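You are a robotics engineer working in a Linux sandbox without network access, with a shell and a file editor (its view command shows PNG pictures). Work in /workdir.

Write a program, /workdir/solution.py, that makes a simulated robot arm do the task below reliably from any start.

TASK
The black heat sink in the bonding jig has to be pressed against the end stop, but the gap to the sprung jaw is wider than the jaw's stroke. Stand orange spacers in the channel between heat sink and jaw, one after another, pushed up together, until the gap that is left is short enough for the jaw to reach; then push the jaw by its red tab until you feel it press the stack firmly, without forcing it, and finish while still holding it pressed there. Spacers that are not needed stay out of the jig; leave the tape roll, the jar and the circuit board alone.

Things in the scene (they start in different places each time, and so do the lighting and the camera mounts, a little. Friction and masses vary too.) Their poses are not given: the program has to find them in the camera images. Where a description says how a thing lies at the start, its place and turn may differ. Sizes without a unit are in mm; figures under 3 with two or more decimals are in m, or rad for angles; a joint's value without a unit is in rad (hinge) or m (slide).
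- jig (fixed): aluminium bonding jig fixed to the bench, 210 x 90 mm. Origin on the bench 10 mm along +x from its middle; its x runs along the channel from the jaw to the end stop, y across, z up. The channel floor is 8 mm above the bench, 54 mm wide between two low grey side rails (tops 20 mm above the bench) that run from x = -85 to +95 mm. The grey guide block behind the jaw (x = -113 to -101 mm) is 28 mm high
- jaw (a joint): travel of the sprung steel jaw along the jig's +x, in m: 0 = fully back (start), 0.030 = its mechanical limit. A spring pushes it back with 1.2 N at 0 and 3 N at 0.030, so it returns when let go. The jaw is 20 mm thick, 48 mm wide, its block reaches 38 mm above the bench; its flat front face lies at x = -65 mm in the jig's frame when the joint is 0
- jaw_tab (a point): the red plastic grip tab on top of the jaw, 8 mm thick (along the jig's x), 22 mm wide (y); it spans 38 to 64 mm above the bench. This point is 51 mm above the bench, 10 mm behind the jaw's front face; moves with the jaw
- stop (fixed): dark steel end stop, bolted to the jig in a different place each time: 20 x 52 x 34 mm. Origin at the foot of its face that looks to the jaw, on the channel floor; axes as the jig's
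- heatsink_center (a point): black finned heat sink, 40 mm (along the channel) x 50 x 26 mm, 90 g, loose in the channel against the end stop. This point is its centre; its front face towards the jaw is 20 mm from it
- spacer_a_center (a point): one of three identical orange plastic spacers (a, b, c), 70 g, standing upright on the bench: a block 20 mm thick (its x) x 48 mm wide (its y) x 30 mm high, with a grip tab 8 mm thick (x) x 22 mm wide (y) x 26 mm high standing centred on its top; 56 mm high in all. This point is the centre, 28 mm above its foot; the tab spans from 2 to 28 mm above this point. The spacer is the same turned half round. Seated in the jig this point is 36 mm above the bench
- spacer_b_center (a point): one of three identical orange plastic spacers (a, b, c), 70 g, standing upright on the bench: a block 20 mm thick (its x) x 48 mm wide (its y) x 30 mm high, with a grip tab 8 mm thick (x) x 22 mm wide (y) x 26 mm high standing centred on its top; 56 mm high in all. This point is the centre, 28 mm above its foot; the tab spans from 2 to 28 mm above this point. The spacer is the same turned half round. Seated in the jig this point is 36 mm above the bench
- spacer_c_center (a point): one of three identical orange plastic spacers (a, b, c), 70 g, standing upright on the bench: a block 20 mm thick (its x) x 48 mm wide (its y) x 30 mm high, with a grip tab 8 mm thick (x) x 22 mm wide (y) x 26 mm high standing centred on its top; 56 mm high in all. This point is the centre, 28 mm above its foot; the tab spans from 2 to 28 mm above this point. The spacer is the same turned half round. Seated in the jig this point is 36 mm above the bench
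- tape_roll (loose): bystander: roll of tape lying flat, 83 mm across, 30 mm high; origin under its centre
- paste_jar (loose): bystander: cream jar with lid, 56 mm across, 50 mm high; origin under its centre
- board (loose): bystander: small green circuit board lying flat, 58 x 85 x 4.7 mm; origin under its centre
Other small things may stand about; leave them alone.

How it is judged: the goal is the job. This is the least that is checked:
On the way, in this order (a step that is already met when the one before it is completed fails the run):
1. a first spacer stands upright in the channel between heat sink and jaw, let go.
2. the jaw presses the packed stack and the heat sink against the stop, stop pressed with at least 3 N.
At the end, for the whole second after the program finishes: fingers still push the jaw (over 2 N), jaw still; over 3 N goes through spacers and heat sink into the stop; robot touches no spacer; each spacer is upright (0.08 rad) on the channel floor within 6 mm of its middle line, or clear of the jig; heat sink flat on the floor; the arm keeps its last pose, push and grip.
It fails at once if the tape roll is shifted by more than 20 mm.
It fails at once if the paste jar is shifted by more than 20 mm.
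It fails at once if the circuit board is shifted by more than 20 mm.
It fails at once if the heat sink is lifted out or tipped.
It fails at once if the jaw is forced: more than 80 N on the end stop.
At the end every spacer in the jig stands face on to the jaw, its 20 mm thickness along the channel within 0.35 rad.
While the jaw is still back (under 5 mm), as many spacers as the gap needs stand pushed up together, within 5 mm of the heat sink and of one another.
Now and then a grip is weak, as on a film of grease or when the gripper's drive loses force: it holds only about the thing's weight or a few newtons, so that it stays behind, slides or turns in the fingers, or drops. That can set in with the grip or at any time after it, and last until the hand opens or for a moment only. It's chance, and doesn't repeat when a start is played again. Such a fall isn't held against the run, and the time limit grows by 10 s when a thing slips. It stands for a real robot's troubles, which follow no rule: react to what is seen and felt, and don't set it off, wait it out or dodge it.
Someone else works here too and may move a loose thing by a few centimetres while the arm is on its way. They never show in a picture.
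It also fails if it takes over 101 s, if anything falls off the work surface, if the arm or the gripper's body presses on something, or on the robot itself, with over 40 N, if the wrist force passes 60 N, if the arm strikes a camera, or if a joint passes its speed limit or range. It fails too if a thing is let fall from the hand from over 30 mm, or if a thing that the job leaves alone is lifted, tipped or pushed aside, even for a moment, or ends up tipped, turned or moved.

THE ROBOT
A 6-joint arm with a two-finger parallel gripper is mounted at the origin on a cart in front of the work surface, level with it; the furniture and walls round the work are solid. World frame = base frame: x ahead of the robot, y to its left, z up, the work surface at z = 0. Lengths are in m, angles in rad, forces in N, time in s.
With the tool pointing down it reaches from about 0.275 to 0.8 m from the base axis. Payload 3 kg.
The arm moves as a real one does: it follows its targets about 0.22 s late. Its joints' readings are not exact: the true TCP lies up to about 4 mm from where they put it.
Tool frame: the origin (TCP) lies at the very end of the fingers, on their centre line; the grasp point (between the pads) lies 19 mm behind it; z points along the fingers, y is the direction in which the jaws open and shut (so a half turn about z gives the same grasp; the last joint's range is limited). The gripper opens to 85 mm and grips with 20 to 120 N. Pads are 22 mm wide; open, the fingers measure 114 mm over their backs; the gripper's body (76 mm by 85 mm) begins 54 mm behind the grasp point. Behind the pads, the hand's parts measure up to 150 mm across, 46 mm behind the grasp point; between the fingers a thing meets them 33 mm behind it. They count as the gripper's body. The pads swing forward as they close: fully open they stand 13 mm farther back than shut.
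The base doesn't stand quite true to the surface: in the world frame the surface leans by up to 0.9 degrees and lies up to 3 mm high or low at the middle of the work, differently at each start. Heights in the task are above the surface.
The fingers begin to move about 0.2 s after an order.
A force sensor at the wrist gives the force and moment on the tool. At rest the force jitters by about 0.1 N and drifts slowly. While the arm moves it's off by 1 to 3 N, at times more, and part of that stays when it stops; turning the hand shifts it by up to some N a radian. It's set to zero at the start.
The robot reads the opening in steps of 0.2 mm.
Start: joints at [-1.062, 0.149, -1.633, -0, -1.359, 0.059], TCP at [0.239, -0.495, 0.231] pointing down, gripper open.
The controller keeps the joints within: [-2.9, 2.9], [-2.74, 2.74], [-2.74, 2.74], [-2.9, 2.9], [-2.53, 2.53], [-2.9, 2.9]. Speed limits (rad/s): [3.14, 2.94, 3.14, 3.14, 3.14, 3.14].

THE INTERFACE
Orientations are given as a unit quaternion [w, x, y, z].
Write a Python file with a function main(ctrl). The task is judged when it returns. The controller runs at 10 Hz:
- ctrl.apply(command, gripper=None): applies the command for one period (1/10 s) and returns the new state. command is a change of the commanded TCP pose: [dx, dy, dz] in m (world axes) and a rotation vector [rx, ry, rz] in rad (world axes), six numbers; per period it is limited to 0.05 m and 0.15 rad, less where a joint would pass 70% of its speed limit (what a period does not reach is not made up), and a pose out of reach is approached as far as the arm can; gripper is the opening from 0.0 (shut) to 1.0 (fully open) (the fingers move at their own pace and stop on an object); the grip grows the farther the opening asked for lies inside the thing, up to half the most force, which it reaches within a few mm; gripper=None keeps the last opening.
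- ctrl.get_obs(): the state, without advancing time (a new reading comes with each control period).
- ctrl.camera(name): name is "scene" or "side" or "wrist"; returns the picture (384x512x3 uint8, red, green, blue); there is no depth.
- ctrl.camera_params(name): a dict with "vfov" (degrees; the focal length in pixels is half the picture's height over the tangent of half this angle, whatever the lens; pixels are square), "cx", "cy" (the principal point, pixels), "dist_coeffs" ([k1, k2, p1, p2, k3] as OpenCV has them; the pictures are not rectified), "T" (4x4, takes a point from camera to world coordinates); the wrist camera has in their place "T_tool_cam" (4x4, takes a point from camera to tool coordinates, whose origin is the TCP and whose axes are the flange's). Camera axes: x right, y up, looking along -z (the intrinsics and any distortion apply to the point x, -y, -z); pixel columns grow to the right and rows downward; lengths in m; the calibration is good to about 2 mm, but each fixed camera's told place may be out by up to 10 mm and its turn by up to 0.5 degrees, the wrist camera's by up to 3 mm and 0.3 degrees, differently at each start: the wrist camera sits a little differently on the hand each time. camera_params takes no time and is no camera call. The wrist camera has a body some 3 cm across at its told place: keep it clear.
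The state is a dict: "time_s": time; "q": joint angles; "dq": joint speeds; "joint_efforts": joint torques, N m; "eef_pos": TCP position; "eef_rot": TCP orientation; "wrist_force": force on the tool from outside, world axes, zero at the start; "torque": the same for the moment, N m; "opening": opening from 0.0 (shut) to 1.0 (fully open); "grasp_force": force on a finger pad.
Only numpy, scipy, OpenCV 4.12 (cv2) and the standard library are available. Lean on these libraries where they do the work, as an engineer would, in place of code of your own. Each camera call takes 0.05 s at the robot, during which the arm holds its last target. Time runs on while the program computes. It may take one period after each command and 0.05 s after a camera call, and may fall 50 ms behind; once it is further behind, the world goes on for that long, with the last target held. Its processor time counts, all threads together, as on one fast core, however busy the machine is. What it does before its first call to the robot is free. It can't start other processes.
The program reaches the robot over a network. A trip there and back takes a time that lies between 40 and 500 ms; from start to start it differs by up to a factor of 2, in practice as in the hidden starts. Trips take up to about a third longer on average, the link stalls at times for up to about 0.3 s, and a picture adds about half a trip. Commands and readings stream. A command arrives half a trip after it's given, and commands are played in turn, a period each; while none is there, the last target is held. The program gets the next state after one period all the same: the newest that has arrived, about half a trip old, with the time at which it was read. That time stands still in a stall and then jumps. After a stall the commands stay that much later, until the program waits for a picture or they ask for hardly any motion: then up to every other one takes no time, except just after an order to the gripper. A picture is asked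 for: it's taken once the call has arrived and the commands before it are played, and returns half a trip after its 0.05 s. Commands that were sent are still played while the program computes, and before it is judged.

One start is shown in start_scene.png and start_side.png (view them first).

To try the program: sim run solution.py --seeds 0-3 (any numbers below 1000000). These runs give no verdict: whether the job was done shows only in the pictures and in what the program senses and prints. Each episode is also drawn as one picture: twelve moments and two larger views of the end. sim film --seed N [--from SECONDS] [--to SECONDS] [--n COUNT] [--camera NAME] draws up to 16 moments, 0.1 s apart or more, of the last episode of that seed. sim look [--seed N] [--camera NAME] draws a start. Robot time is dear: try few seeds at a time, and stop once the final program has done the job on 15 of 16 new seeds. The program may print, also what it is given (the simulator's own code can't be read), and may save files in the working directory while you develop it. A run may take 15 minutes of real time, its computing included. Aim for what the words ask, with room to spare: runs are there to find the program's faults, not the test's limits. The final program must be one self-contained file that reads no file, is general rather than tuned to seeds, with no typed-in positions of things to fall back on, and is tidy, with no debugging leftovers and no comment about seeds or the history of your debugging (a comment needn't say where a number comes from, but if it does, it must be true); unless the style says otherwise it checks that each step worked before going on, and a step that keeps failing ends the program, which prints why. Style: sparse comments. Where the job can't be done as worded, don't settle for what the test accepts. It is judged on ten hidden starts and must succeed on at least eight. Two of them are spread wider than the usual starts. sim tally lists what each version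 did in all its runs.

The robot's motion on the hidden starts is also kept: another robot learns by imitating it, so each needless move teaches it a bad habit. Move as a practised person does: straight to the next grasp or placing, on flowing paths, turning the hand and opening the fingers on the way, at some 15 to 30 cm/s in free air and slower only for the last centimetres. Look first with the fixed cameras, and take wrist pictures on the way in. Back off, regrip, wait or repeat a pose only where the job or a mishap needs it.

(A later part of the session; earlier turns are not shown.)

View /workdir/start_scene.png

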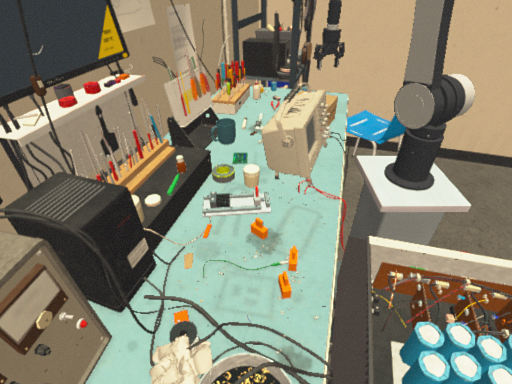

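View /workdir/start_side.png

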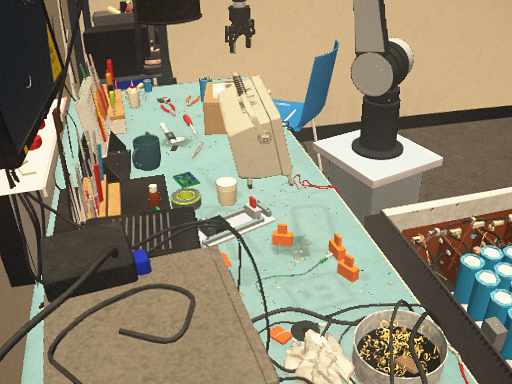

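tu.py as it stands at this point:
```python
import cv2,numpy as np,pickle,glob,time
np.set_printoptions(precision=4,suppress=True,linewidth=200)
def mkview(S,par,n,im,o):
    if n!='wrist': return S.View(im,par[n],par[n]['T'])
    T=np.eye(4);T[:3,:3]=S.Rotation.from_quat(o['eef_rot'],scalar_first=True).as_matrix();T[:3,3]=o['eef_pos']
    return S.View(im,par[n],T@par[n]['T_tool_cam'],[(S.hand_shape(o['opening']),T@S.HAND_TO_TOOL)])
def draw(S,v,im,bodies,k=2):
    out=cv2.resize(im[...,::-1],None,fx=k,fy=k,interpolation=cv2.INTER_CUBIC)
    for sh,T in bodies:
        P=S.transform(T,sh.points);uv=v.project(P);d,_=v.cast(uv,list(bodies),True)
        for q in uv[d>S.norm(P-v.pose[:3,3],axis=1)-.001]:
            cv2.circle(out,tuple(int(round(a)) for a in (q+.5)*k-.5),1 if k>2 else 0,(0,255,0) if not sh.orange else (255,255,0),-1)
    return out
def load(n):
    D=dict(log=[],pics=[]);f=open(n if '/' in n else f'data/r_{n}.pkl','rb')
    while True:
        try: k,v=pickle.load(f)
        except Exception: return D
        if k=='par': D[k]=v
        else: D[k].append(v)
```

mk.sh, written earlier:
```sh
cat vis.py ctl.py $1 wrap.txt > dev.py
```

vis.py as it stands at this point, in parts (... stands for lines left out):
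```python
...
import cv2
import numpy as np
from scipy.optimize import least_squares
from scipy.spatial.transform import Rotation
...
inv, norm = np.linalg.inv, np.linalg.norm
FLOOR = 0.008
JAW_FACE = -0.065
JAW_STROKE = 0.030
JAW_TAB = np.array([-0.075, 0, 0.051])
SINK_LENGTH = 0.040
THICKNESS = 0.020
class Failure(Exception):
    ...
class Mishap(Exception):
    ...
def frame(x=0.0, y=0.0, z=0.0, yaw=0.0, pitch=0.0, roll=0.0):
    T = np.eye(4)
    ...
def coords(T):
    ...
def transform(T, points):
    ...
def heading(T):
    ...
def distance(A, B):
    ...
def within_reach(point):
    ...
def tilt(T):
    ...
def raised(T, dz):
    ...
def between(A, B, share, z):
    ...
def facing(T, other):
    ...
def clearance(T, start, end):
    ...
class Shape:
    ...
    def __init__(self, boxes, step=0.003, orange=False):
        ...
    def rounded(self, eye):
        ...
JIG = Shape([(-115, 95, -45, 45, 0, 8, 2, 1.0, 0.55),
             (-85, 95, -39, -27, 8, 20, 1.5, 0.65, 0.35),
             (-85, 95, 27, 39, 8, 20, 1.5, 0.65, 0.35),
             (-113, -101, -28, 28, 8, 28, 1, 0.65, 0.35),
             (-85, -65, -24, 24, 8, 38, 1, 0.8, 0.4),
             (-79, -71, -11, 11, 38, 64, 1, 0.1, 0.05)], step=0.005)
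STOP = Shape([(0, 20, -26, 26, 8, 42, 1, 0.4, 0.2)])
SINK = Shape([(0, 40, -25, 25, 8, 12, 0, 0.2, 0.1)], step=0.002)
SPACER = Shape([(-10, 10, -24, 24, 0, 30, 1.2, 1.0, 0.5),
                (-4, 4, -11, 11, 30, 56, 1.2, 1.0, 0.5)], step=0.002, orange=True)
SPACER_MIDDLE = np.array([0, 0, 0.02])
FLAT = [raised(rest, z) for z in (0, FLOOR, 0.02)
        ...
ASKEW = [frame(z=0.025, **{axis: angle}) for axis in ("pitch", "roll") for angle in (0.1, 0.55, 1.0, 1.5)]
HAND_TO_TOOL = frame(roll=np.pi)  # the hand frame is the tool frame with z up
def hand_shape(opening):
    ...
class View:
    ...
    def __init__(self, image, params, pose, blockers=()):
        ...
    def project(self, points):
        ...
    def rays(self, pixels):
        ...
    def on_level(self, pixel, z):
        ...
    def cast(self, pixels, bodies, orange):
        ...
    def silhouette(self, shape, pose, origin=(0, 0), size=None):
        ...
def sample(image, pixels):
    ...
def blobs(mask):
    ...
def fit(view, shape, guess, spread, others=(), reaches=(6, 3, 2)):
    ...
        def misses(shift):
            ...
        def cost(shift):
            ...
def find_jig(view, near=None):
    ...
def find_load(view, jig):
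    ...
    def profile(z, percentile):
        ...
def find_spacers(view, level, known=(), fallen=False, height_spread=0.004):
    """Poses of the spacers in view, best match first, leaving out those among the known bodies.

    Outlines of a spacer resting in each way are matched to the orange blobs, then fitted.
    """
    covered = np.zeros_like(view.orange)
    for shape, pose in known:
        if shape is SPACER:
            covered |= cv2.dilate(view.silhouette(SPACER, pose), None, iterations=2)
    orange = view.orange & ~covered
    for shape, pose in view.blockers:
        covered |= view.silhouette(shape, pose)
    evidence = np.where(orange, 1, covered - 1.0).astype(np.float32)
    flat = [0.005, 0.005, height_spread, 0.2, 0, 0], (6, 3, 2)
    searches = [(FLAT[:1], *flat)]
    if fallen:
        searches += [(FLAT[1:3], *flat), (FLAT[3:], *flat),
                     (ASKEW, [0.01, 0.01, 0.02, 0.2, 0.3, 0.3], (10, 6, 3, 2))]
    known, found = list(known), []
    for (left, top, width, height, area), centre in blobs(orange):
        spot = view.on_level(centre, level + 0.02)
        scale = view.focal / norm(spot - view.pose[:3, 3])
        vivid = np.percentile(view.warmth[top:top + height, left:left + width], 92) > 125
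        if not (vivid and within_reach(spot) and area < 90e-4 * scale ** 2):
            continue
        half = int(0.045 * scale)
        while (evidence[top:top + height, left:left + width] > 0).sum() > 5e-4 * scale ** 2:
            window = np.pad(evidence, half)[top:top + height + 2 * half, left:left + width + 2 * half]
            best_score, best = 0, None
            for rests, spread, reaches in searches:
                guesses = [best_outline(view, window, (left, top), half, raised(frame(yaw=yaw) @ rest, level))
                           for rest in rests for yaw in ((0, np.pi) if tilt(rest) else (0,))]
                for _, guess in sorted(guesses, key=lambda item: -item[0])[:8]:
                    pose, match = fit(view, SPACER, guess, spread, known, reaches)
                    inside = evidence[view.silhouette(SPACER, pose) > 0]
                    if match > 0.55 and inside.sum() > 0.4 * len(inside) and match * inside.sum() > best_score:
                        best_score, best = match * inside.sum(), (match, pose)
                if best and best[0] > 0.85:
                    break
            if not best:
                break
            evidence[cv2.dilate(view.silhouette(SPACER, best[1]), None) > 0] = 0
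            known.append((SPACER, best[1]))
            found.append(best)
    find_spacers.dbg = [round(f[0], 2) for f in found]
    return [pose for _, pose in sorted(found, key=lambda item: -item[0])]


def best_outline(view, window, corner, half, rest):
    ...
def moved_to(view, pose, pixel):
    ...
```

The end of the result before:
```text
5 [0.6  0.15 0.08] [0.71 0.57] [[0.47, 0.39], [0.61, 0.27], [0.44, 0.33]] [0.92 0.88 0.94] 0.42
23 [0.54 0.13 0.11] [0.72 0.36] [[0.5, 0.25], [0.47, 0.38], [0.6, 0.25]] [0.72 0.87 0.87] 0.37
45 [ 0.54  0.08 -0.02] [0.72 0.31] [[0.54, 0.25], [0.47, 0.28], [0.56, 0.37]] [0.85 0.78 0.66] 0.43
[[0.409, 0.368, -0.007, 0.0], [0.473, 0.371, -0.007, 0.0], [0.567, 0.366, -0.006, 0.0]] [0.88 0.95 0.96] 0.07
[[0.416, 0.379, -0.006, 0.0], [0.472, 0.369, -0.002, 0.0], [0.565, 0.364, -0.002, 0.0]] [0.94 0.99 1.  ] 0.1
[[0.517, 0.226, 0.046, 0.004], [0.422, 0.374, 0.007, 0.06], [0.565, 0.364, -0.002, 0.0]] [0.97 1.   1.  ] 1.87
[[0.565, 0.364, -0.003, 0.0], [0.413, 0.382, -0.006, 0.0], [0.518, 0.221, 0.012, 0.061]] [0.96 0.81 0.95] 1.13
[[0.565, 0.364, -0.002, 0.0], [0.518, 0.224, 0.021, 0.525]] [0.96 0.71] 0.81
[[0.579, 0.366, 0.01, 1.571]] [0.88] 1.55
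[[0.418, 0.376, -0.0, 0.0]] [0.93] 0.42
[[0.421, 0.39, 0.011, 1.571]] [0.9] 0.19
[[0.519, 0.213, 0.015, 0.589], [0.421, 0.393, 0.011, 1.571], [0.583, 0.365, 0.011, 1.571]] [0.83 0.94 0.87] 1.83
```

```bash
cd /workdir; cat > t2.py <<'E'
from tu import *
import vis as S
D=load('744533')
v=mkview(S,D['par'],*D['pics'][1][:3]);j=S.find_jig(v);j,m=S.fit(v,S.JIG,j,[0.01, 0.01, 0.005, 0.05, 0.003, 0.003])
n,im,o,_=D['pics'][-1];v=mkview(S,D['par'],n,im,o)
j,m=S.fit(v,S.JIG,j,[0.002, 0.002, 0.002, 0.01, 0.002, 0.002]);print(m)
f=S.fit
def ff(*a):
    p,m=f(*a)
    if p[1,3]<.3: ins=v.orange[v.silhouette(S.SPACER,p)>0];print(a[2][:3,3],round(S.tilt(a[2]),2),p[:3,3],round(S.tilt(p),2),round(m,2),ins.sum(),len(ins))
    return p,m
S.fit=ff
sp=S.find_spacers(v,-.003,[(S.JIG,j)],True)
cv2.imwrite('pics/w.png',draw(S,v,im,[(S.JIG,j)]+[(S.SPACER,s) for s in sp],4)[:900,1000:])
E
python t2.py
```

View /workdir/pics/w.png

```text
0.7870370370370371
[ 0.5187  0.2171 -0.003 ] 0.0 [0.5202 0.2227 0.0115] 0.0 0.95 1736 1935
```

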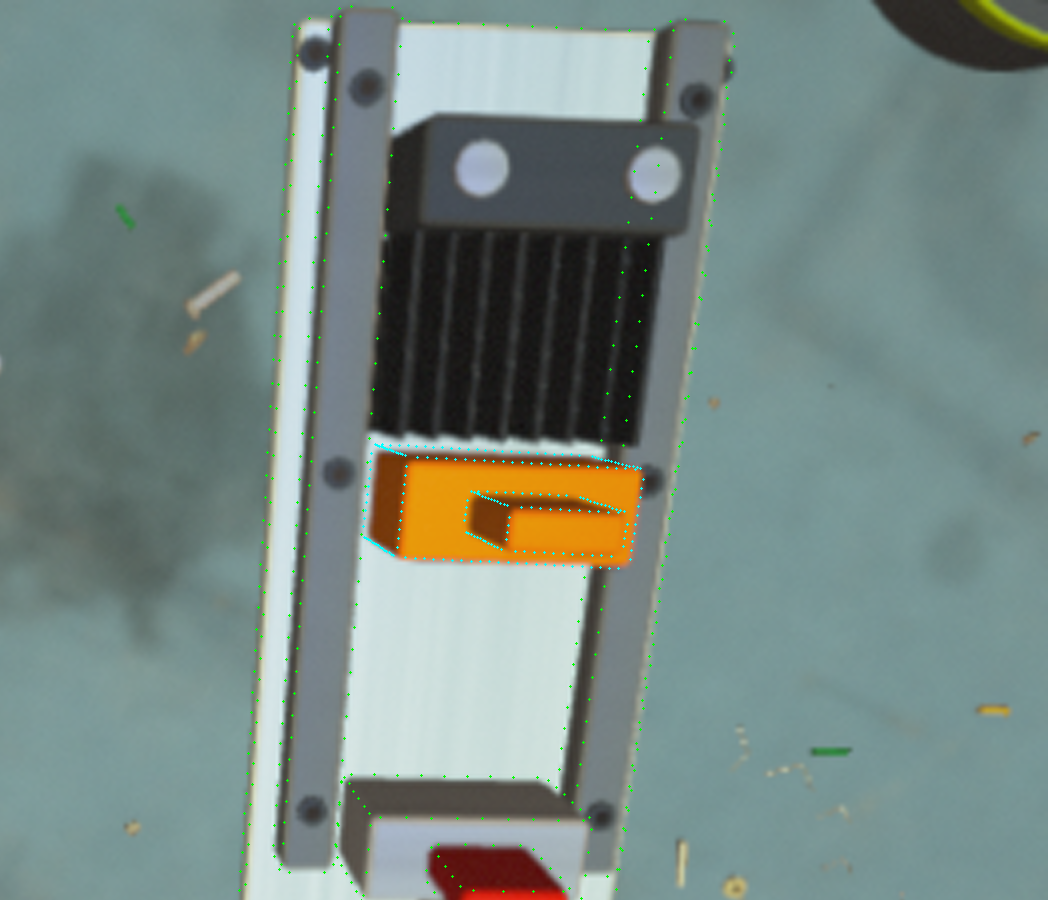

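```bash
cd /workdir; python - <<'E'
s=open('vis.py').read()
s=s.replace('''                    if match > 0.55 and inside.sum() > 0.4 * len(inside) and match * inside.sum() > best_score:
                        best_score, best = match * inside.sum(), (match, pose)
''','''                    score = match * inside.sum() * (0.85 if rests is ASKEW else 1)
                    if match > 0.55 and inside.sum() > 0.4 * len(inside) and score > best_score:
                        best_score, best = score, (match, pose)
''')
open('vis.py','w').write(s)
E
sh mk.sh; sim run dev.py --seeds 57,46,21,11
```

```text
seed 57: stopped at 20.41 s: the arm or the gripper's body pressed on something with over 40 N (gripper body on oscilloscope_c15) (20.41 s, 0.96 s of it while the program computed)
  peaks (forces smoothed over 0.04 s; joint_speed as a share of its limit): {'wrist_N': 46.77, 'joint_speed': 0.4}
  printed:
    0.0 data/r_102986.pkl
    0.7 [0.5362 0.0964 0.     0.0584 0.     0.    ] (np.float64(0.7304864202151324), np.float64(0.48239409401119476)) [np.float64(0.93), np.float64(0.94), np.float64(0.9)]
    4.2 The gap of 52 mm needs 2 spacer(s).
    4.2 [ 0.548   0.104  -0.0011 -0.0751 -0.0012 -0.0014] 0.8968 (np.float64(-0.013499999999999963), np.float64(0.0272345310890727)) 3
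    5.8 spacer [ 0.5263  0.3146 -0.0041  1.1324] [np.float64(0.9), np.float64(0.97)]
    5.8        [0.5286 0.3139 0.0032 1.1422]
    7.3 grip 0.2499 20.1462 [ 0.0318 -0.2765  6.7712]
    9.5 held [ 0.0033  0.0008  0.0376 -0.0058 -0.     -0.    ] 0.8592 0
    9.6   refit [ 0.5478  0.1021  0.002  -0.0768 -0.0014 -0.0022] 0.7761 0.0272 0.0269 0.9467
    11.0   seated [-0.0004 -0.0004  0.0014] [-3.7746  0.0006  0.6786] 19.8985
    13.5 spacer [0.6542 0.2992 0.0023 1.4689] [np.float64(1.0)]
    13.5        [ 0.6485  0.299  -0.0006  1.4782]
    15.1 grip 0.2499 22.4239 [-0.6093 -0.2464  6.1712]
    17.5 held [0.0014 0.0009 0.033  0.0091 0.     0.    ] 0.8592 0
    17.5   refit [ 0.5478  0.1016  0.0018 -0.0766 -0.0017 -0.002 ] 0.8148 0.0269 0.0268 1.0
    17.5   last [-0.025  -0.0008  0.008 ] 0.9333 seat -0.0231
    19.2   seated [-0.0008 -0.0007  0.0007] [-4.7946  0.0016  1.0409] 22.2083
seed 46: ran (25.94 s, 0.95 s of it while the program computed)
  peaks (forces smoothed over 0.04 s; joint_speed as a share of its limit): {'wrist_N': 24.04, 'joint_speed': 0.51}
  printed:
    0.0 data/r_106598.pkl
    0.6 [0.49   0.2023 0.     0.3584 0.     0.    ] (np.float64(0.6818975023618877), np.float64(0.3178285045267128)) [np.float64(0.95), np.float64(0.94), np.float64(0.9)]
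    4.4 The gap of 52 mm needs 2 spacer(s).
    4.5 [ 0.4945  0.1919 -0.0015  0.2105 -0.0012 -0.0099] 0.8543 (np.float64(-0.013499999999999963), np.float64(0.02747685029715874)) 3
    6.4 spacer [ 0.4346  0.3148 -0.0043  2.1812] [np.float64(0.97), np.float64(0.97), np.float64(0.86)]
    6.4        [ 0.4329  0.3115 -0.0018 -0.9832]
    7.9 grip 0.2499 21.4335 [-0.5484 -0.7873  6.5251]
    10.1 held [ 0.0004  0.0006  0.0368 -0.0176  0.     -0.    ] 1.0 0
    10.2   refit [ 0.495   0.1898 -0.0002  0.2096 -0.0015 -0.0123] 0.8691 0.0275 0.0256 0.75
    11.9   seated [-0.0005 -0.0005  0.0007] [-3.0994 -1.75    0.123 ] 21.1281
    14.0 spacer [ 0.534   0.313  -0.0016  1.0797] [np.float64(0.93), np.float64(1.0)]
    14.0        [ 0.5326  0.3167 -0.005   1.0898]
    15.6 grip 0.2499 22.9534 [-0.7794 -0.2971  6.2141]
    17.7 held [ 0.0012  0.0008  0.034  -0.0009 -0.     -0.    ] 0.863 0
    17.7   refit [ 0.4951  0.1898 -0.0001  0.2103 -0.0025 -0.0146] 0.9021 0.0256 0.0254 0.9773
    17.7   last [-0.0257 -0.0008  0.008 ] 0.9539 seat -0.0244
    19.5   seated [-0.0012 -0.0008  0.0004] [-4.5553 -2.3262  0.7267] 22.7475
    21.1   refit [ 0.4909  0.19   -0.0006  0.2116 -0.0025 -0.0162] 0.8934 0.0256 0.026 0.375
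    21.2   last [-0.044  -0.0015  0.008 ] 0.9905 seat -0.0444
    24.5 press 0.0106 0.013 [-19.1727  -1.8759  14.8191]
    24.5 Holding the jaw against the stack with 19 N.
seed 21: stopped at 13.82 s: the arm or the gripper's body pressed on something with over 40 N (gripper body on oscilloscope_c15) (13.82 s, 1.51 s of it while the program computed)
  peaks (forces smoothed over 0.04 s; joint_speed as a share of its limit): {'wrist_N': 43.32, 'joint_speed': 0.37}
  printed:
    0.0 data/r_138326.pkl
    0.8 [ 0.4892  0.1163  0.     -0.2166  0.      0.    ] (np.float64(0.7027369373371976), np.float64(0.3708272296228352)) [np.float64(0.9), np.float64(0.86), np.float64(0.98)]
    4.4 The gap of 66 mm needs 2 spacer(s).
    4.5 [ 0.4895  0.13    0.0024 -0.1982  0.0037 -0.0065] 0.8446 (np.float64(4.85722573273506e-17), np.float64(0.040678121821111746)) 3
    6.0 spacer [ 0.4507  0.2883 -0.0035  2.4674] [np.float64(0.95), np.float64(0.93)]
    6.0        [ 0.4529  0.2885  0.0031 -0.6665]
    7.5 grip 0.2499 21.197 [-0.0884 -0.224   7.8336]
    9.6 held [-0.0001  0.0015  0.0377  0.0047 -0.023  -0.0001] 0.8764 0.1
    9.6   refit [ 0.4891  0.1297  0.004  -0.1966  0.0044 -0.0088] 0.8769 0.0407 0.0404 0.9351
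    9.9   seated [-0.0053  0.0017  0.0378] [-1.2017  1.4562  7.7685] 22.3388
    11.0 held [-0.0003  0.0016  0.0374  0.0028 -0.0359 -0.    ] 0.8652 0.1
    11.0   refit [ 0.4888  0.1297  0.004  -0.1989  0.0051 -0.0109] 0.883 0.0404 0.0404 0.9318
    11.2   seated [-0.0014  0.0029  0.0413] [ 0.2975 -0.4506  6.1624] 23.3855
    12.3 held [-0.0003  0.0015  0.0373  0.0027 -0.0356  0.    ] 0.8652 0.1
    12.3   refit [ 0.4888  0.1296  0.004  -0.1986  0.0058 -0.0128] 0.8684 0.0404 0.0405 0.9773
    13.2   seated [-0.0006  0.0029  0.0243] [-11.3455 -18.4     19.3561] 25.1766
seed 11: ran (18.51 s, 0.82 s of it while the program computed)
  peaks (forces smoothed over 0.04 s; joint_speed as a share of its limit): {'wrist_N': 19.54, 'joint_speed': 0.52}
  printed:
    0.0 data/r_129226.pkl
    0.6 [ 0.538   0.2491  0.     -0.2416  0.      0.    ] (np.float64(0.7136614721539039), np.float64(0.4079702067101863)) [np.float64(0.85), np.float64(0.88), np.float64(0.86)]
    4.6 The gap of 39 mm needs 1 spacer(s).
    4.6 [ 0.54    0.2481 -0.0061 -0.2308 -0.0014 -0.0004] 0.8833 (np.float64(-0.026499999999999975), np.float64(0.013916861399924152)) 3
    6.1 spacer [ 0.4705  0.3713 -0.0114  2.0339] [np.float64(1.0), np.float64(0.98)]
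    6.1        [ 0.4697  0.371  -0.0068 -1.1171]
    7.6 grip 0.2499 22.9148 [-0.5513 -0.2919  5.997 ]
    9.6 held [ 0.0005  0.0017  0.0346  0.0056 -0.      0.    ] 0.96 0
    9.6   refit [ 0.5395  0.2459 -0.004  -0.2304 -0.0017  0.0001] 0.8351 0.0139 0.0134 0.7867
    11.1   seated [-0.0009 -0.0021  0.0002] [-1.7268  1.2552  7.4645] 23.382
    12.7   refit [ 0.537   0.247  -0.005  -0.2308 -0.0025 -0.001 ] 0.7584 0.0134 0.0151 0.6538
    12.7   last [-0.0362 -0.0019  0.008 ] 0.8867 seat -0.0366
    17.1 press 0.0184 0.0239 [-14.9459   7.4453  10.2344]
    17.1 Holding the jaw against the stack with 16 N.
seed 11 drawn, picture: /workdir/pics/film_14_11.png
seed 21 drawn, picture: /workdir/pics/film_14_21.png
seed 46 drawn, picture: /workdir/pics/film_14_46.png
seed 57 drawn, picture: /workdir/pics/film_14_57.png
4 run
```

View /workdir/pics/film_14_21.png

View /workdir/pics/film_14_57.png

```bash
cd /workdir; cat > t2.py <<'E'
from tu import *
import vis as S
o=[]
for n in ['102986','138326']:
    D=load(n);o.append(D['pics'][1][1][...,::-1]);o.append(D['pics'][3][1][...,::-1])
    for cmd,g,s in D['log'][-(12 if n=='102986' else 48):]:
        if n=='102986' or abs(s['wrist_force']).max()>3: print('%.2f'%s['time_s'],s['eef_pos'],s['wrist_force'].round(1),s['torque'].round(2),round(s['opening'],2))
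cv2.imwrite('pics/w.png',cv2.resize(np.vstack([np.hstack(o[:2]),np.hstack(o[2:])]),None,fx=1.8,fy=1.8))
E
python t2.py
```

View /workdir/pics/w.png

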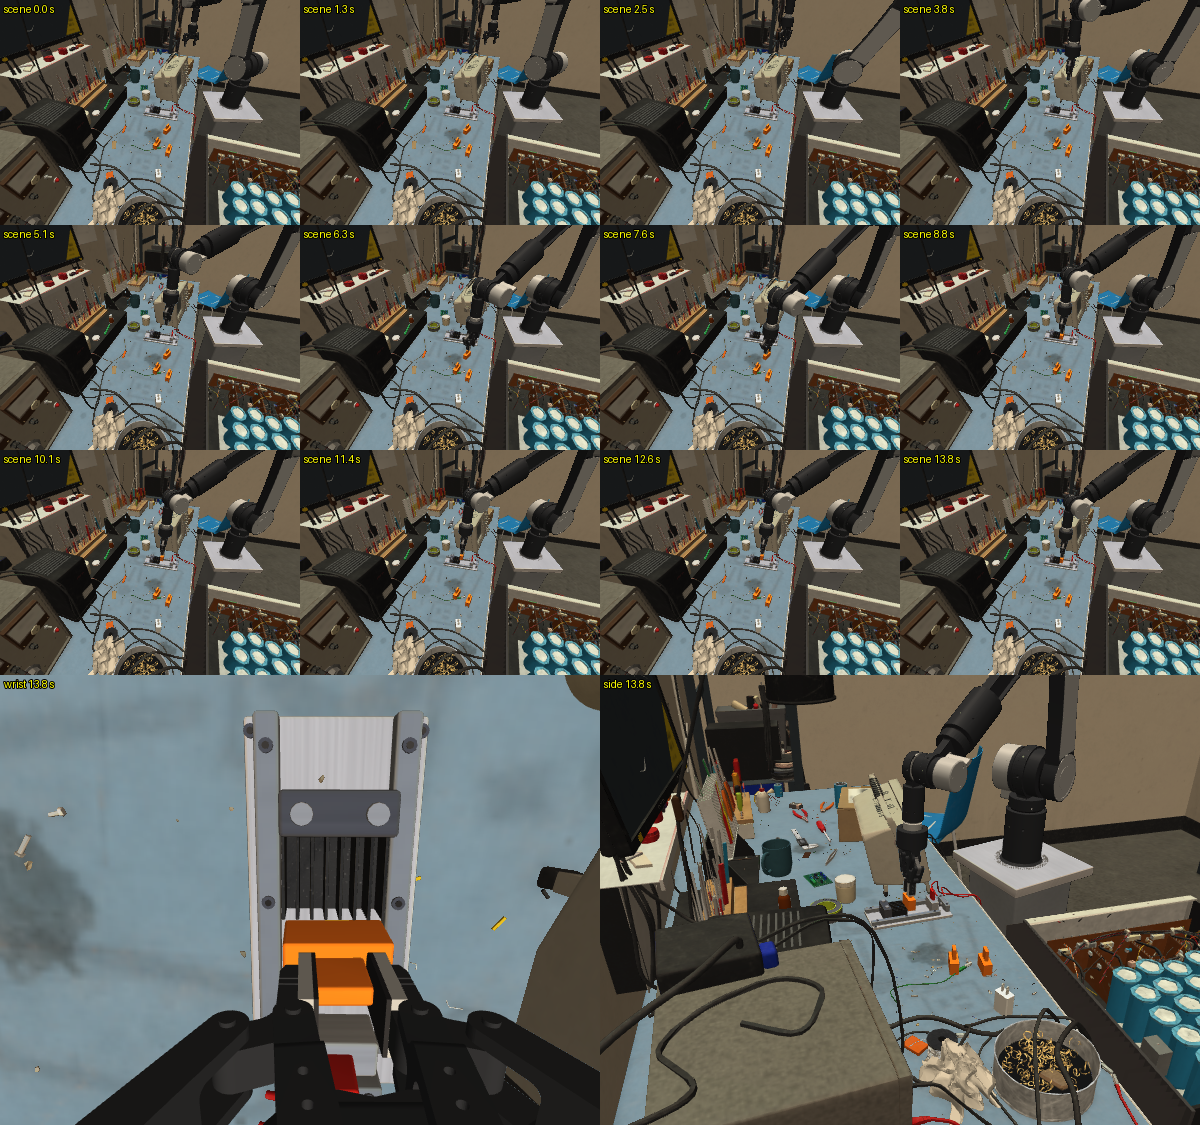

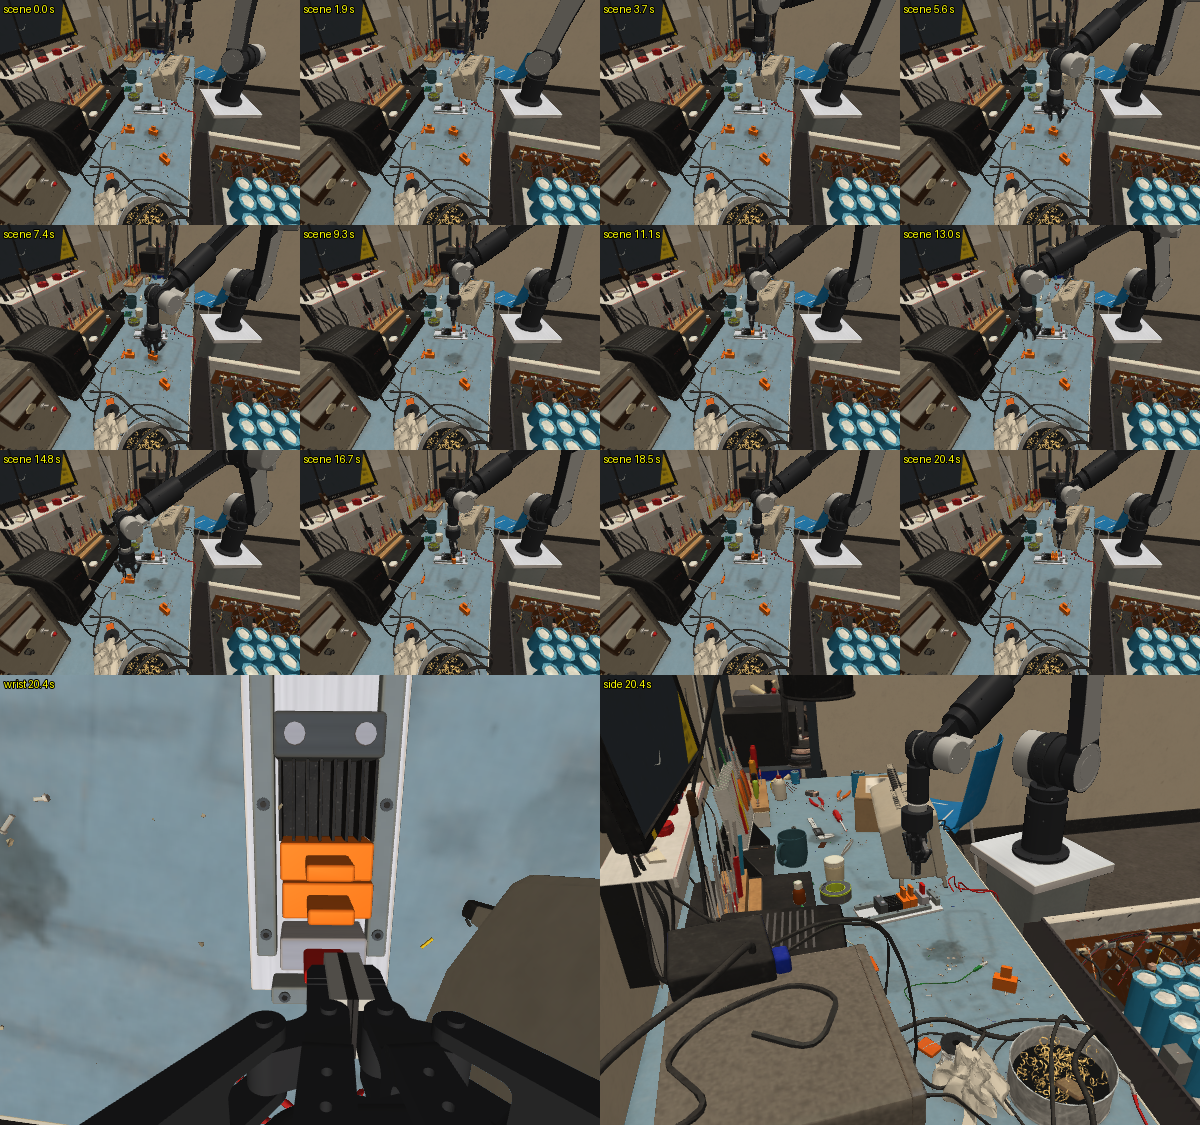

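```text
19.24 [0.5055 0.1051 0.0434] [-4.2 -0.6  0.3] [-0.08  0.93 -0.02] 0.25
19.35 [0.5056 0.1051 0.0433] [-6.  -0.2  1. ] [ 0.02  1.24 -0.01] 0.25
19.45 [0.5056 0.1051 0.0432] [-6.2 -0.1  1.3] [0.05 1.31 0.01] 0.25
19.55 [0.5056 0.1051 0.0432] [-5.7 -0.6  0.2] [-0.05  1.   -0.02] 0.26
19.65 [0.507  0.1055 0.0439] [-0.4  0.   0.2] [ 0.01 -0.02 -0.  ] 0.42
19.75 [0.5075 0.1056 0.0443] [ 0.  -0.2 -0. ] [-0.01  0.   -0.01] 0.43
19.85 [0.5081 0.1058 0.0447] [ 0.3 -0.3 -0. ] [ 0.02 -0.01  0.  ] 0.43
19.95 [0.5067 0.1054 0.0481] [ 0.9  0.2 -0.4] [ 0.01  0.02 -0.  ] 0.43
20.05 [0.5058 0.1052 0.0585] [ 1.2  0.3 -0. ] [ 0.01 -0.01 -0.01] 0.43
20.15 [0.5054 0.105  0.0717] [-0.4 -0.5  0.2] [-0.01  0.01 -0.  ] 0.42
20.24 [0.5035 0.1046 0.0825] [ 1.7 -0.7  1.4] [-0.01 -0.07 -0.01] 0.27
20.34 [0.4921 0.1044 0.0864] [1.1 0.4 1.3] [ 0.01  0.01 -0.  ] 0.1
7.62 [0.4534 0.2884 0.0402] [ 0.  -0.1  7.8] [-0.11  0.16 -0.02] 0.25
7.72 [0.4534 0.2885 0.0402] [-0.  -0.2  7.9] [-0.11  0.16 -0.01] 0.25
7.83 [0.4534 0.2885 0.0402] [-0.1 -0.1  7.9] [-0.11  0.14 -0.01] 0.25
9.68 [0.4757 0.1359 0.0876] [ 5.3 19.8 -4.8] [ 2.27 -0.6  -0.14] 0.25
9.79 [0.4757 0.1359 0.0876] [ 5.  19.8 -4.4] [ 2.24 -0.59 -0.14] 0.25
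9.88 [0.4759 0.1359 0.0876] [ 3.6 20.   3. ] [ 1.78 -0.27 -0.24] 0.25
9.99 [0.4763 0.136  0.0865] [ 6.4 18.8  3.1] [ 1.65 -0.5  -0.07] 0.25
10.09 [0.4768 0.1362 0.0838] [ 8.5 19.   2.1] [ 1.8  -0.76  0.04] 0.25
10.19 [0.4774 0.1361 0.0817] [10.9 25.1 -0.8] [ 2.64 -1.07  0.11] 0.25
10.29 [0.4776 0.1362 0.0819] [ 8.4 32.2  1.7] [ 3.15 -0.79 -0.16] 0.25
10.39 [0.4787 0.136  0.0847] [10.7 24.5 -2.4] [ 2.61 -1.11  0.16] 0.25
10.49 [0.4797 0.1359 0.0876] [11.3 25.9 -4.6] [ 2.94 -1.23  0.18] 0.25
10.59 [0.4794 0.1361 0.0894] [ 9.2 27.6 -0.8] [ 2.8  -0.91  0.02] 0.25
11.14 [0.479  0.1362 0.0908] [11.2 26.  -0.8] [ 2.69 -1.12  0.17] 0.25
11.24 [0.4789 0.1362 0.0908] [11.2 26.  -0.6] [ 2.67 -1.11  0.18] 0.25
11.33 [0.479  0.1362 0.0908] [12.  25.7 -1.1] [ 2.67 -1.21  0.22] 0.25
11.44 [0.479  0.1361 0.0907] [16.9 29.5  2.1] [ 2.86 -1.65  0.46] 0.25
11.54 [0.4786 0.1361 0.0899] [12.7 29.7  1.3] [ 2.88 -1.19  0.19] 0.25
11.63 [0.4783 0.1362 0.0894] [15.8 28.2 -4.6] [ 3.12 -1.67  0.43] 0.25
11.74 [0.4775 0.1366 0.0898] [ 7.7 30.6  0.2] [ 3.07 -0.74 -0.13] 0.25
11.84 [0.477  0.1368 0.0904] [ 8.  29.7 -2.6] [ 3.19 -0.83  0.09] 0.25
12.39 [0.4773 0.1366 0.0913] [11.  30.2 -4.5] [ 3.35 -1.17  0.11] 0.25
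12.49 [0.4773 0.1366 0.0913] [11.  30.2 -4.3] [ 3.36 -1.17  0.11] 0.25
12.59 [0.4772 0.1367 0.0913] [11.4 30.8 -2.2] [ 3.28 -1.14  0.12] 0.25
12.69 [0.4777 0.1366 0.091 ] [ 9.6 26.2 -1.1] [ 2.7  -1.    0.14] 0.25
12.79 [0.4787 0.1365 0.0903] [ 9.4 23.9  0.7] [ 2.32 -0.9   0.15] 0.25
12.88 [0.4789 0.1365 0.0881] [ 7.6 21.   1.7] [ 2.09 -0.71  0.08] 0.25
12.99 [0.4788 0.1365 0.0831] [ 7.  17.7  1.8] [ 1.73 -0.68  0.1 ] 0.25
13.09 [0.479  0.1362 0.078 ] [ 5.8 16.5  1.4] [ 1.52 -0.52  0.08] 0.25
13.18 [0.4792 0.136  0.0736] [-0.8 11.8 15.2] [1.42 0.24 0.04] 0.25
13.29 [0.4794 0.1357 0.0701] [-2.6  5.6 -3.6] [ 0.65  0.24 -0.11] 0.25
```

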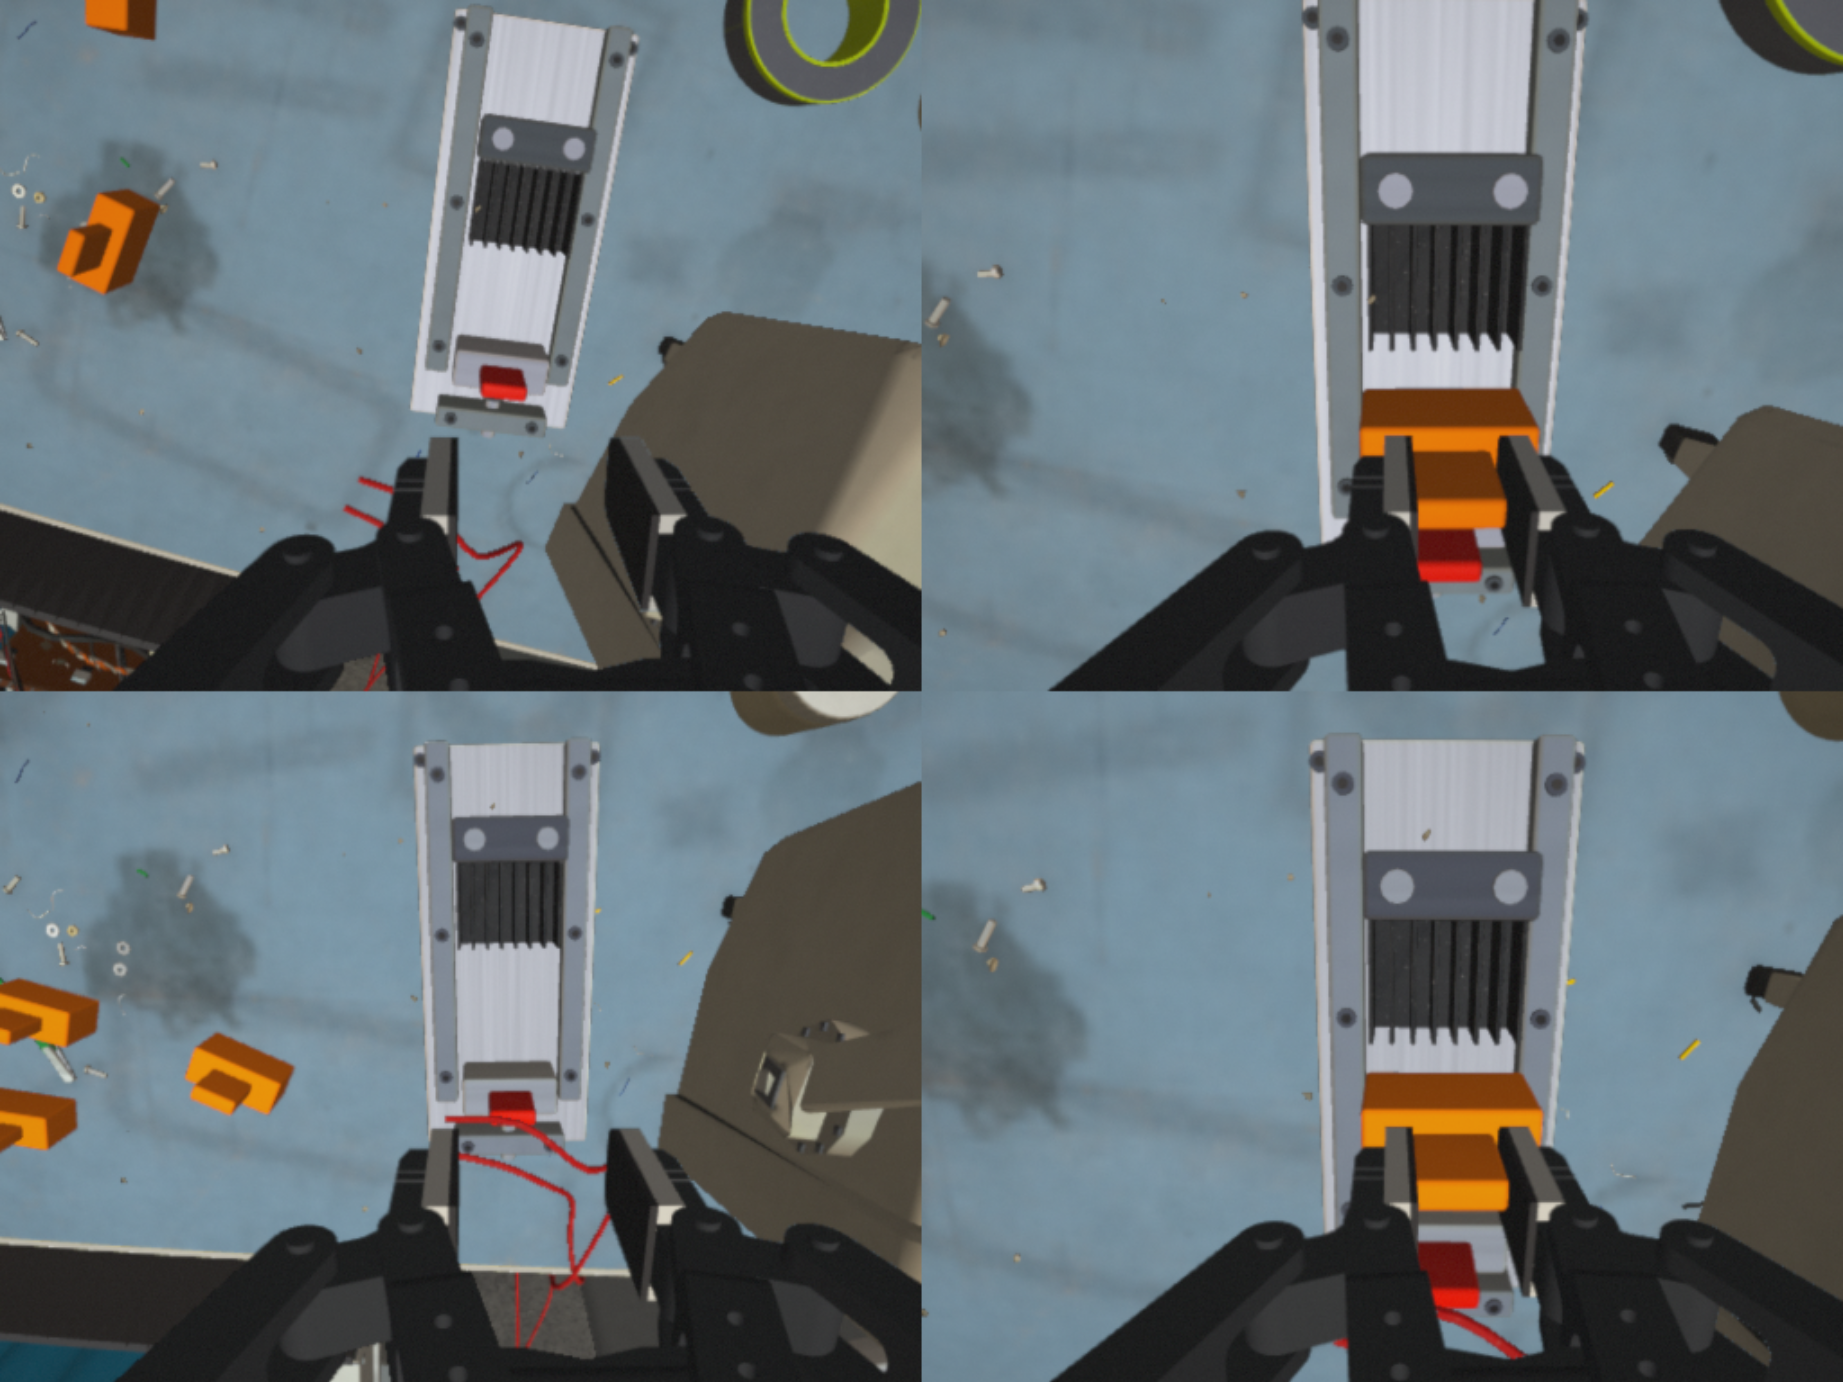

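```bash
cd /workdir; cat > exp.py <<'E'

def run(self):
    arm=self.arm
    self.survey()
    for x in (.52,.40):
        arm.move((frame(x,.2,.16,-np.pi/2,-.85),.25));arm.look(5)
    arm.move((frame(.4,.17,.115),.25,.25))
    for z,xs in ((.115,(.43,.46)),(.088,(.50,.48,.45,.42,.39)),(.046,(.39,.42,.45,.48)),(.066,(.48,.45))):
        for x in xs:
            y0=.152 if x<.49 else .13
            arm.move((frame(arm.target[0,3],.16,arm.target[2,3]),.15),(frame(x,.16,z),.15),(frame(x,y0,z),.1));arm.hold(2)
            f=arm.force;t=np.array(arm.state['torque'])
            hit=arm.move((frame(x,.085,z),.014),until=lambda:norm(arm.force-f)>4.5)
            print(x,z,hit,arm.hand[:3,3],arm.force-f,np.array(arm.state['torque'])-t)
Job.run=run
E
sh mk.sh exp.py; sim run dev.py --seeds 1
```

```text
seed 1: ran (52.36 s, 0.54 s of it while the program computed)
  peaks (forces smoothed over 0.04 s; joint_speed as a share of its limit): {'wrist_N': 41.33, 'joint_speed': 0.68}
  printed:
    0.0 data/r_138911.pkl
    0.6 [0.5596 0.2718 0.     0.0834 0.     0.    ] (np.float64(0.7127183320931456), np.float64(0.3926936833081059)) [np.float64(0.97), np.float64(0.88), np.float64(0.9)]
    4.7 The gap of 56 mm needs 2 spacer(s).
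    4.8 [ 0.5494  0.2624 -0.0016 -0.0575  0.0052 -0.0063] 0.7892 (np.float64(-0.00999999999999996), np.float64(0.03116648969848379)) 3
    12.5 0.43 0.115 True [0.4297 0.1305 0.1164] [0.1619 6.2855 0.8277] [ 0.5877 -0.0494 -0.0476]
    16.0 0.46 0.115 True [0.4597 0.1237 0.1165] [-5.5504 11.3727  2.221 ] [ 1.0879  0.5475 -0.2203]
    20.4 0.5 0.088 True [0.5002 0.0935 0.0894] [2.0926 6.3956 0.7101] [ 0.5476 -0.1466  0.056 ]
    23.4 0.48 0.088 True [0.4801 0.1319 0.0894] [ 1.3734  6.5773 -0.8222] [ 0.7094 -0.1033 -0.0023]
    26.0 0.45 0.088 True [0.4504 0.1362 0.0896] [-0.7369  9.2272  1.5498] [ 0.8262  0.061  -0.0202]
    28.7 0.42 0.088 True [0.4196 0.1336 0.0895] [ 1.3497 13.0141 -2.8829] [ 1.5141 -0.1426 -0.0745]
    32.3 0.39 0.088 True [0.3897 0.1204 0.0893] [-5.5324  5.4015  2.0973] [ 0.6006  0.6162 -0.1812]
    35.0 0.39 0.046 True [0.3898 0.1366 0.0474] [-7.2413 14.5314  1.5872] [ 1.418   0.7402 -0.357 ]
    37.6 0.42 0.046 True [0.42   0.1348 0.0476] [ 2.99   12.5359 -3.2993] [ 1.4353 -0.2991  0.0365]
    41.4 0.45 0.046 True [0.4505 0.1196 0.0475] [ 2.3346  7.9639 -0.4915] [ 0.9358 -0.3702  0.1182]
    46.2 0.48 0.046 True [0.4802 0.1067 0.0474] [ 0.5527  9.0498 -0.8274] [ 0.7455 -0.0459 -0.0463]
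    49.3 0.48 0.066 True [0.4803 0.1316 0.0675] [ 1.6887 10.0752 -2.0089] [ 1.0613 -0.1961  0.0035]
    51.9 0.45 0.066 True [0.4502 0.1374 0.0675] [-3.3237 15.9289 -0.8884] [ 1.6454  0.3549 -0.1867]
seed 1 drawn, picture: /workdir/pics/film_15_1.png
1 run
```

```bash
cd /workdir; cat > t2.py <<'E'
from tu import *
import vis as S
D=load('138911');o=[]
for n,im,s,_ in D['pics'][2:4]:
    v=mkview(S,D['par'],n,im,s);a=cv2.resize(im[...,::-1],None,fx=2,fy=2,interpolation=cv2.INTER_CUBIC)
    a=cv2.convertScaleAbs(a,alpha=1.5)
    for x in np.arange(.38,.53,.02):
        for z in np.arange(.02,.21,.04):
            q=tuple((v.project(np.array([x,.05,z]))*2).astype(int).tolist());cv2.circle(a,q,2,(0,0,255),-1);cv2.putText(a,'%d,%d'%(round(x*100),round(z*100)),q,0,.35,(0,255,255))
    o.append(a);print(s['q'])
cv2.imwrite('pics/w.png',np.hstack(o))
E
python t2.py; sim film --seed 1 --from 25 --to 47 --n 4 --camera side
```

View /workdir/pics/w.png

```text
[ 0.7371  0.602  -1.4646 -0.5955 -1.6615  2.3701]
[ 0.8769  0.4012 -1.7415 -0.5076 -1.663   2.5149]
picture: /workdir/pics/part_2_1.png
```

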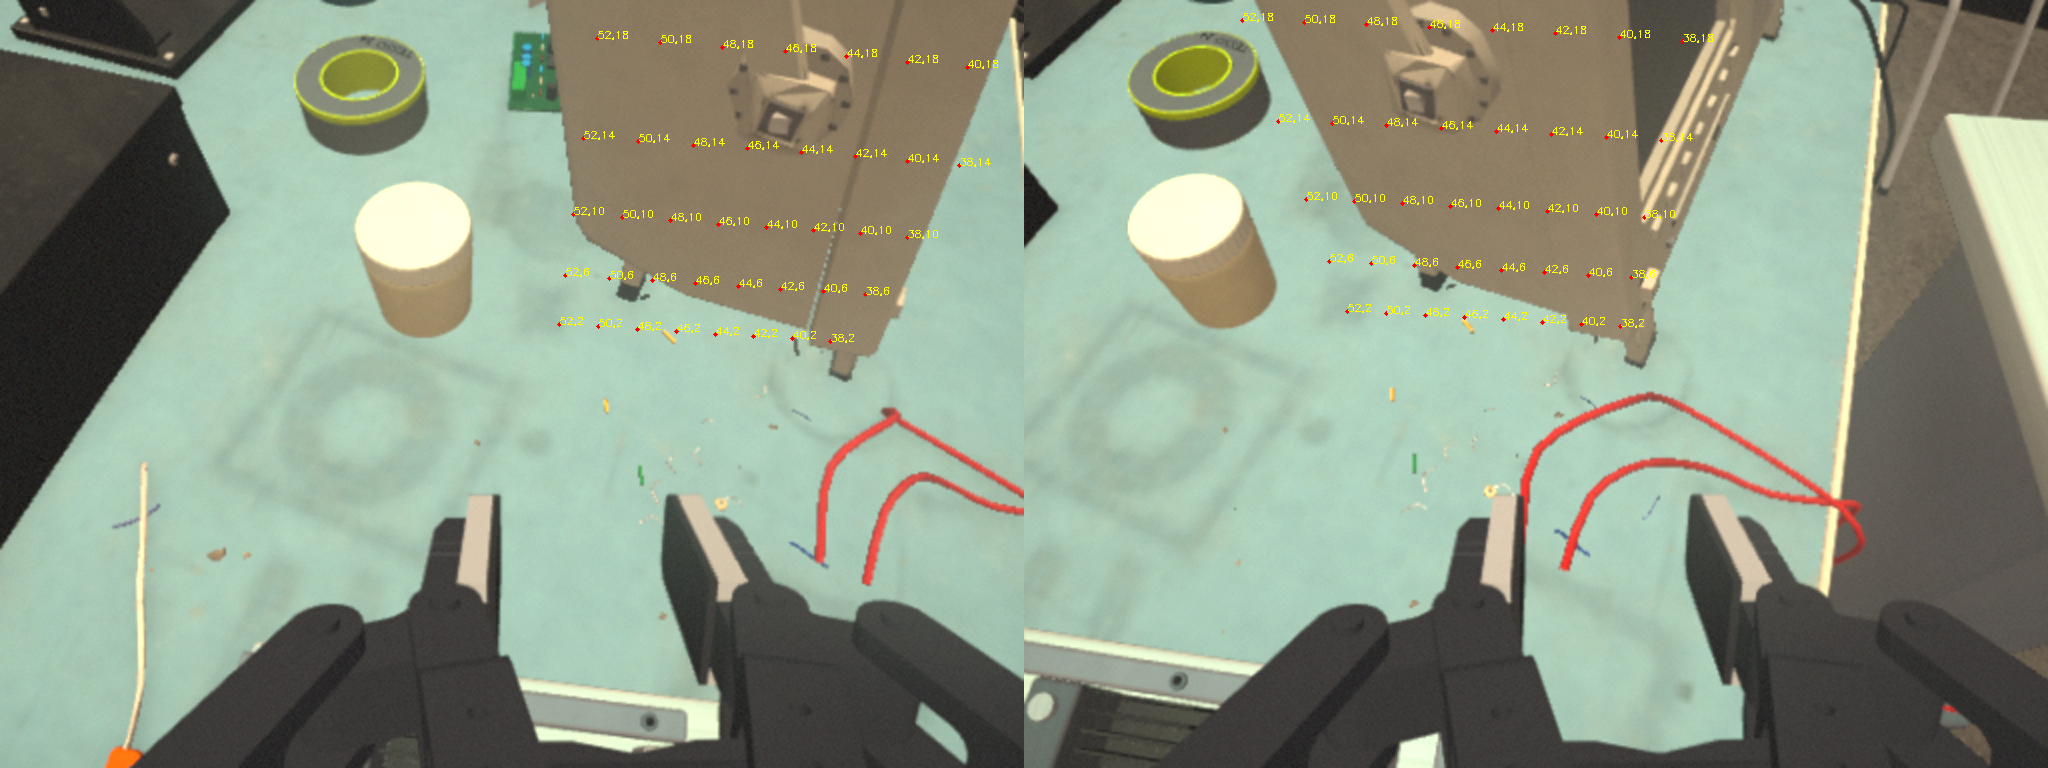

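```bash
cd /workdir; cat > t2.py <<'E'
from tu import *
import vis as S
for n in ['106598','129226','102986']:
    D=load(n);c=D['pics'][0][2]['eef_pos']+np.cumsum([l[0][:3] for l in D['log']],axis=0)
    for nm,im,o,k in D['pics'][1:]:
        p=D['log'][k-1][2]
        print(n,'%.2f %.2f'%(p['time_s'],o['time_s']),((p['eef_pos']-c[k-1])*1000).round(1),((o['eef_pos']-c[k-1])*1000).round(1),o['dq'].round(3))
E
python t2.py
```

```text
106598 4.09 4.35 [-3.5 -7.3  8.5] [-0.6 -1.2  1.8] [ 0.007  0.017  0.007 -0.001  0.019 -0.004]
106598 6.03 6.27 [ 0.3 -2.9  2.9] [-0.1 -0.3  0.9] [0.003 0.002 0.003 0.001 0.005 0.05 ]
106598 9.88 10.12 [-0.8  1.8  0.3] [ 0.1 -0.1  0.6] [-0.004 -0.001 -0.004 -0.001  0.003 -0.007]
106598 13.67 13.92 [ 3.6 -6.   6.2] [ 1.3 -1.8  2.2] [ 0.02   0.022  0.006 -0.    -0.    -0.02 ]
106598 17.42 17.67 [-0.5  3.1  0.5] [-0.1  0.5  0.4] [-0.004 -0.004 -0.003 -0.002  0.002 -0.009]
106598 20.92 21.15 [10.2  0.2  2.6] [ 2.  -0.   1.2] [ 0.014 -0.014 -0.023  0.001  0.004  0.007]
129226 4.29 4.46 [-4.8 -8.7 10.5] [-1.7 -2.4  3.2] [0.016 0.054 0.023 0.    0.032 0.002]
129226 5.84 6.00 [3.9 1.3 6.1] [1.8 1.  3.1] [ 0.004  0.004 -0.026  0.     0.009  0.046]
129226 9.38 9.56 [0.6 1.1 0.7] [0.3 0.  0.5] [-0.004 -0.007 -0.007  0.     0.005 -0.007]
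129226 12.51 12.67 [ 5.4 -2.   1.1] [ 1.3 -0.3  1. ] [ 0.021 -0.018 -0.029 -0.001  0.014  0.026]
102986 3.91 4.10 [-2.6 -6.8 13.7] [-0.6 -1.4  3.6] [ 0.017  0.038 -0.001 -0.002  0.038 -0.004]
102986 5.54 5.73 [-4.6 -8.2 -1. ] [-1.6 -2.5 -0.3] [ 0.008  0.01   0.035 -0.002  0.007 -0.044]
102986 9.31 9.50 [0.2 1.8 0.6] [0.1 0.3 0.5] [-0.005 -0.003 -0.004 -0.002  0.001 -0.006]
102986 13.25 13.44 [ 3.2 -8.6  7. ] [ 2.2 -3.9  3.8] [ 0.031  0.038  0.015  0.    -0.009 -0.047]
102986 17.32 17.50 [0.5 3.7 0.6] [0.2 0.6 0.5] [-0.011 -0.005 -0.006 -0.     0.003 -0.012]
```

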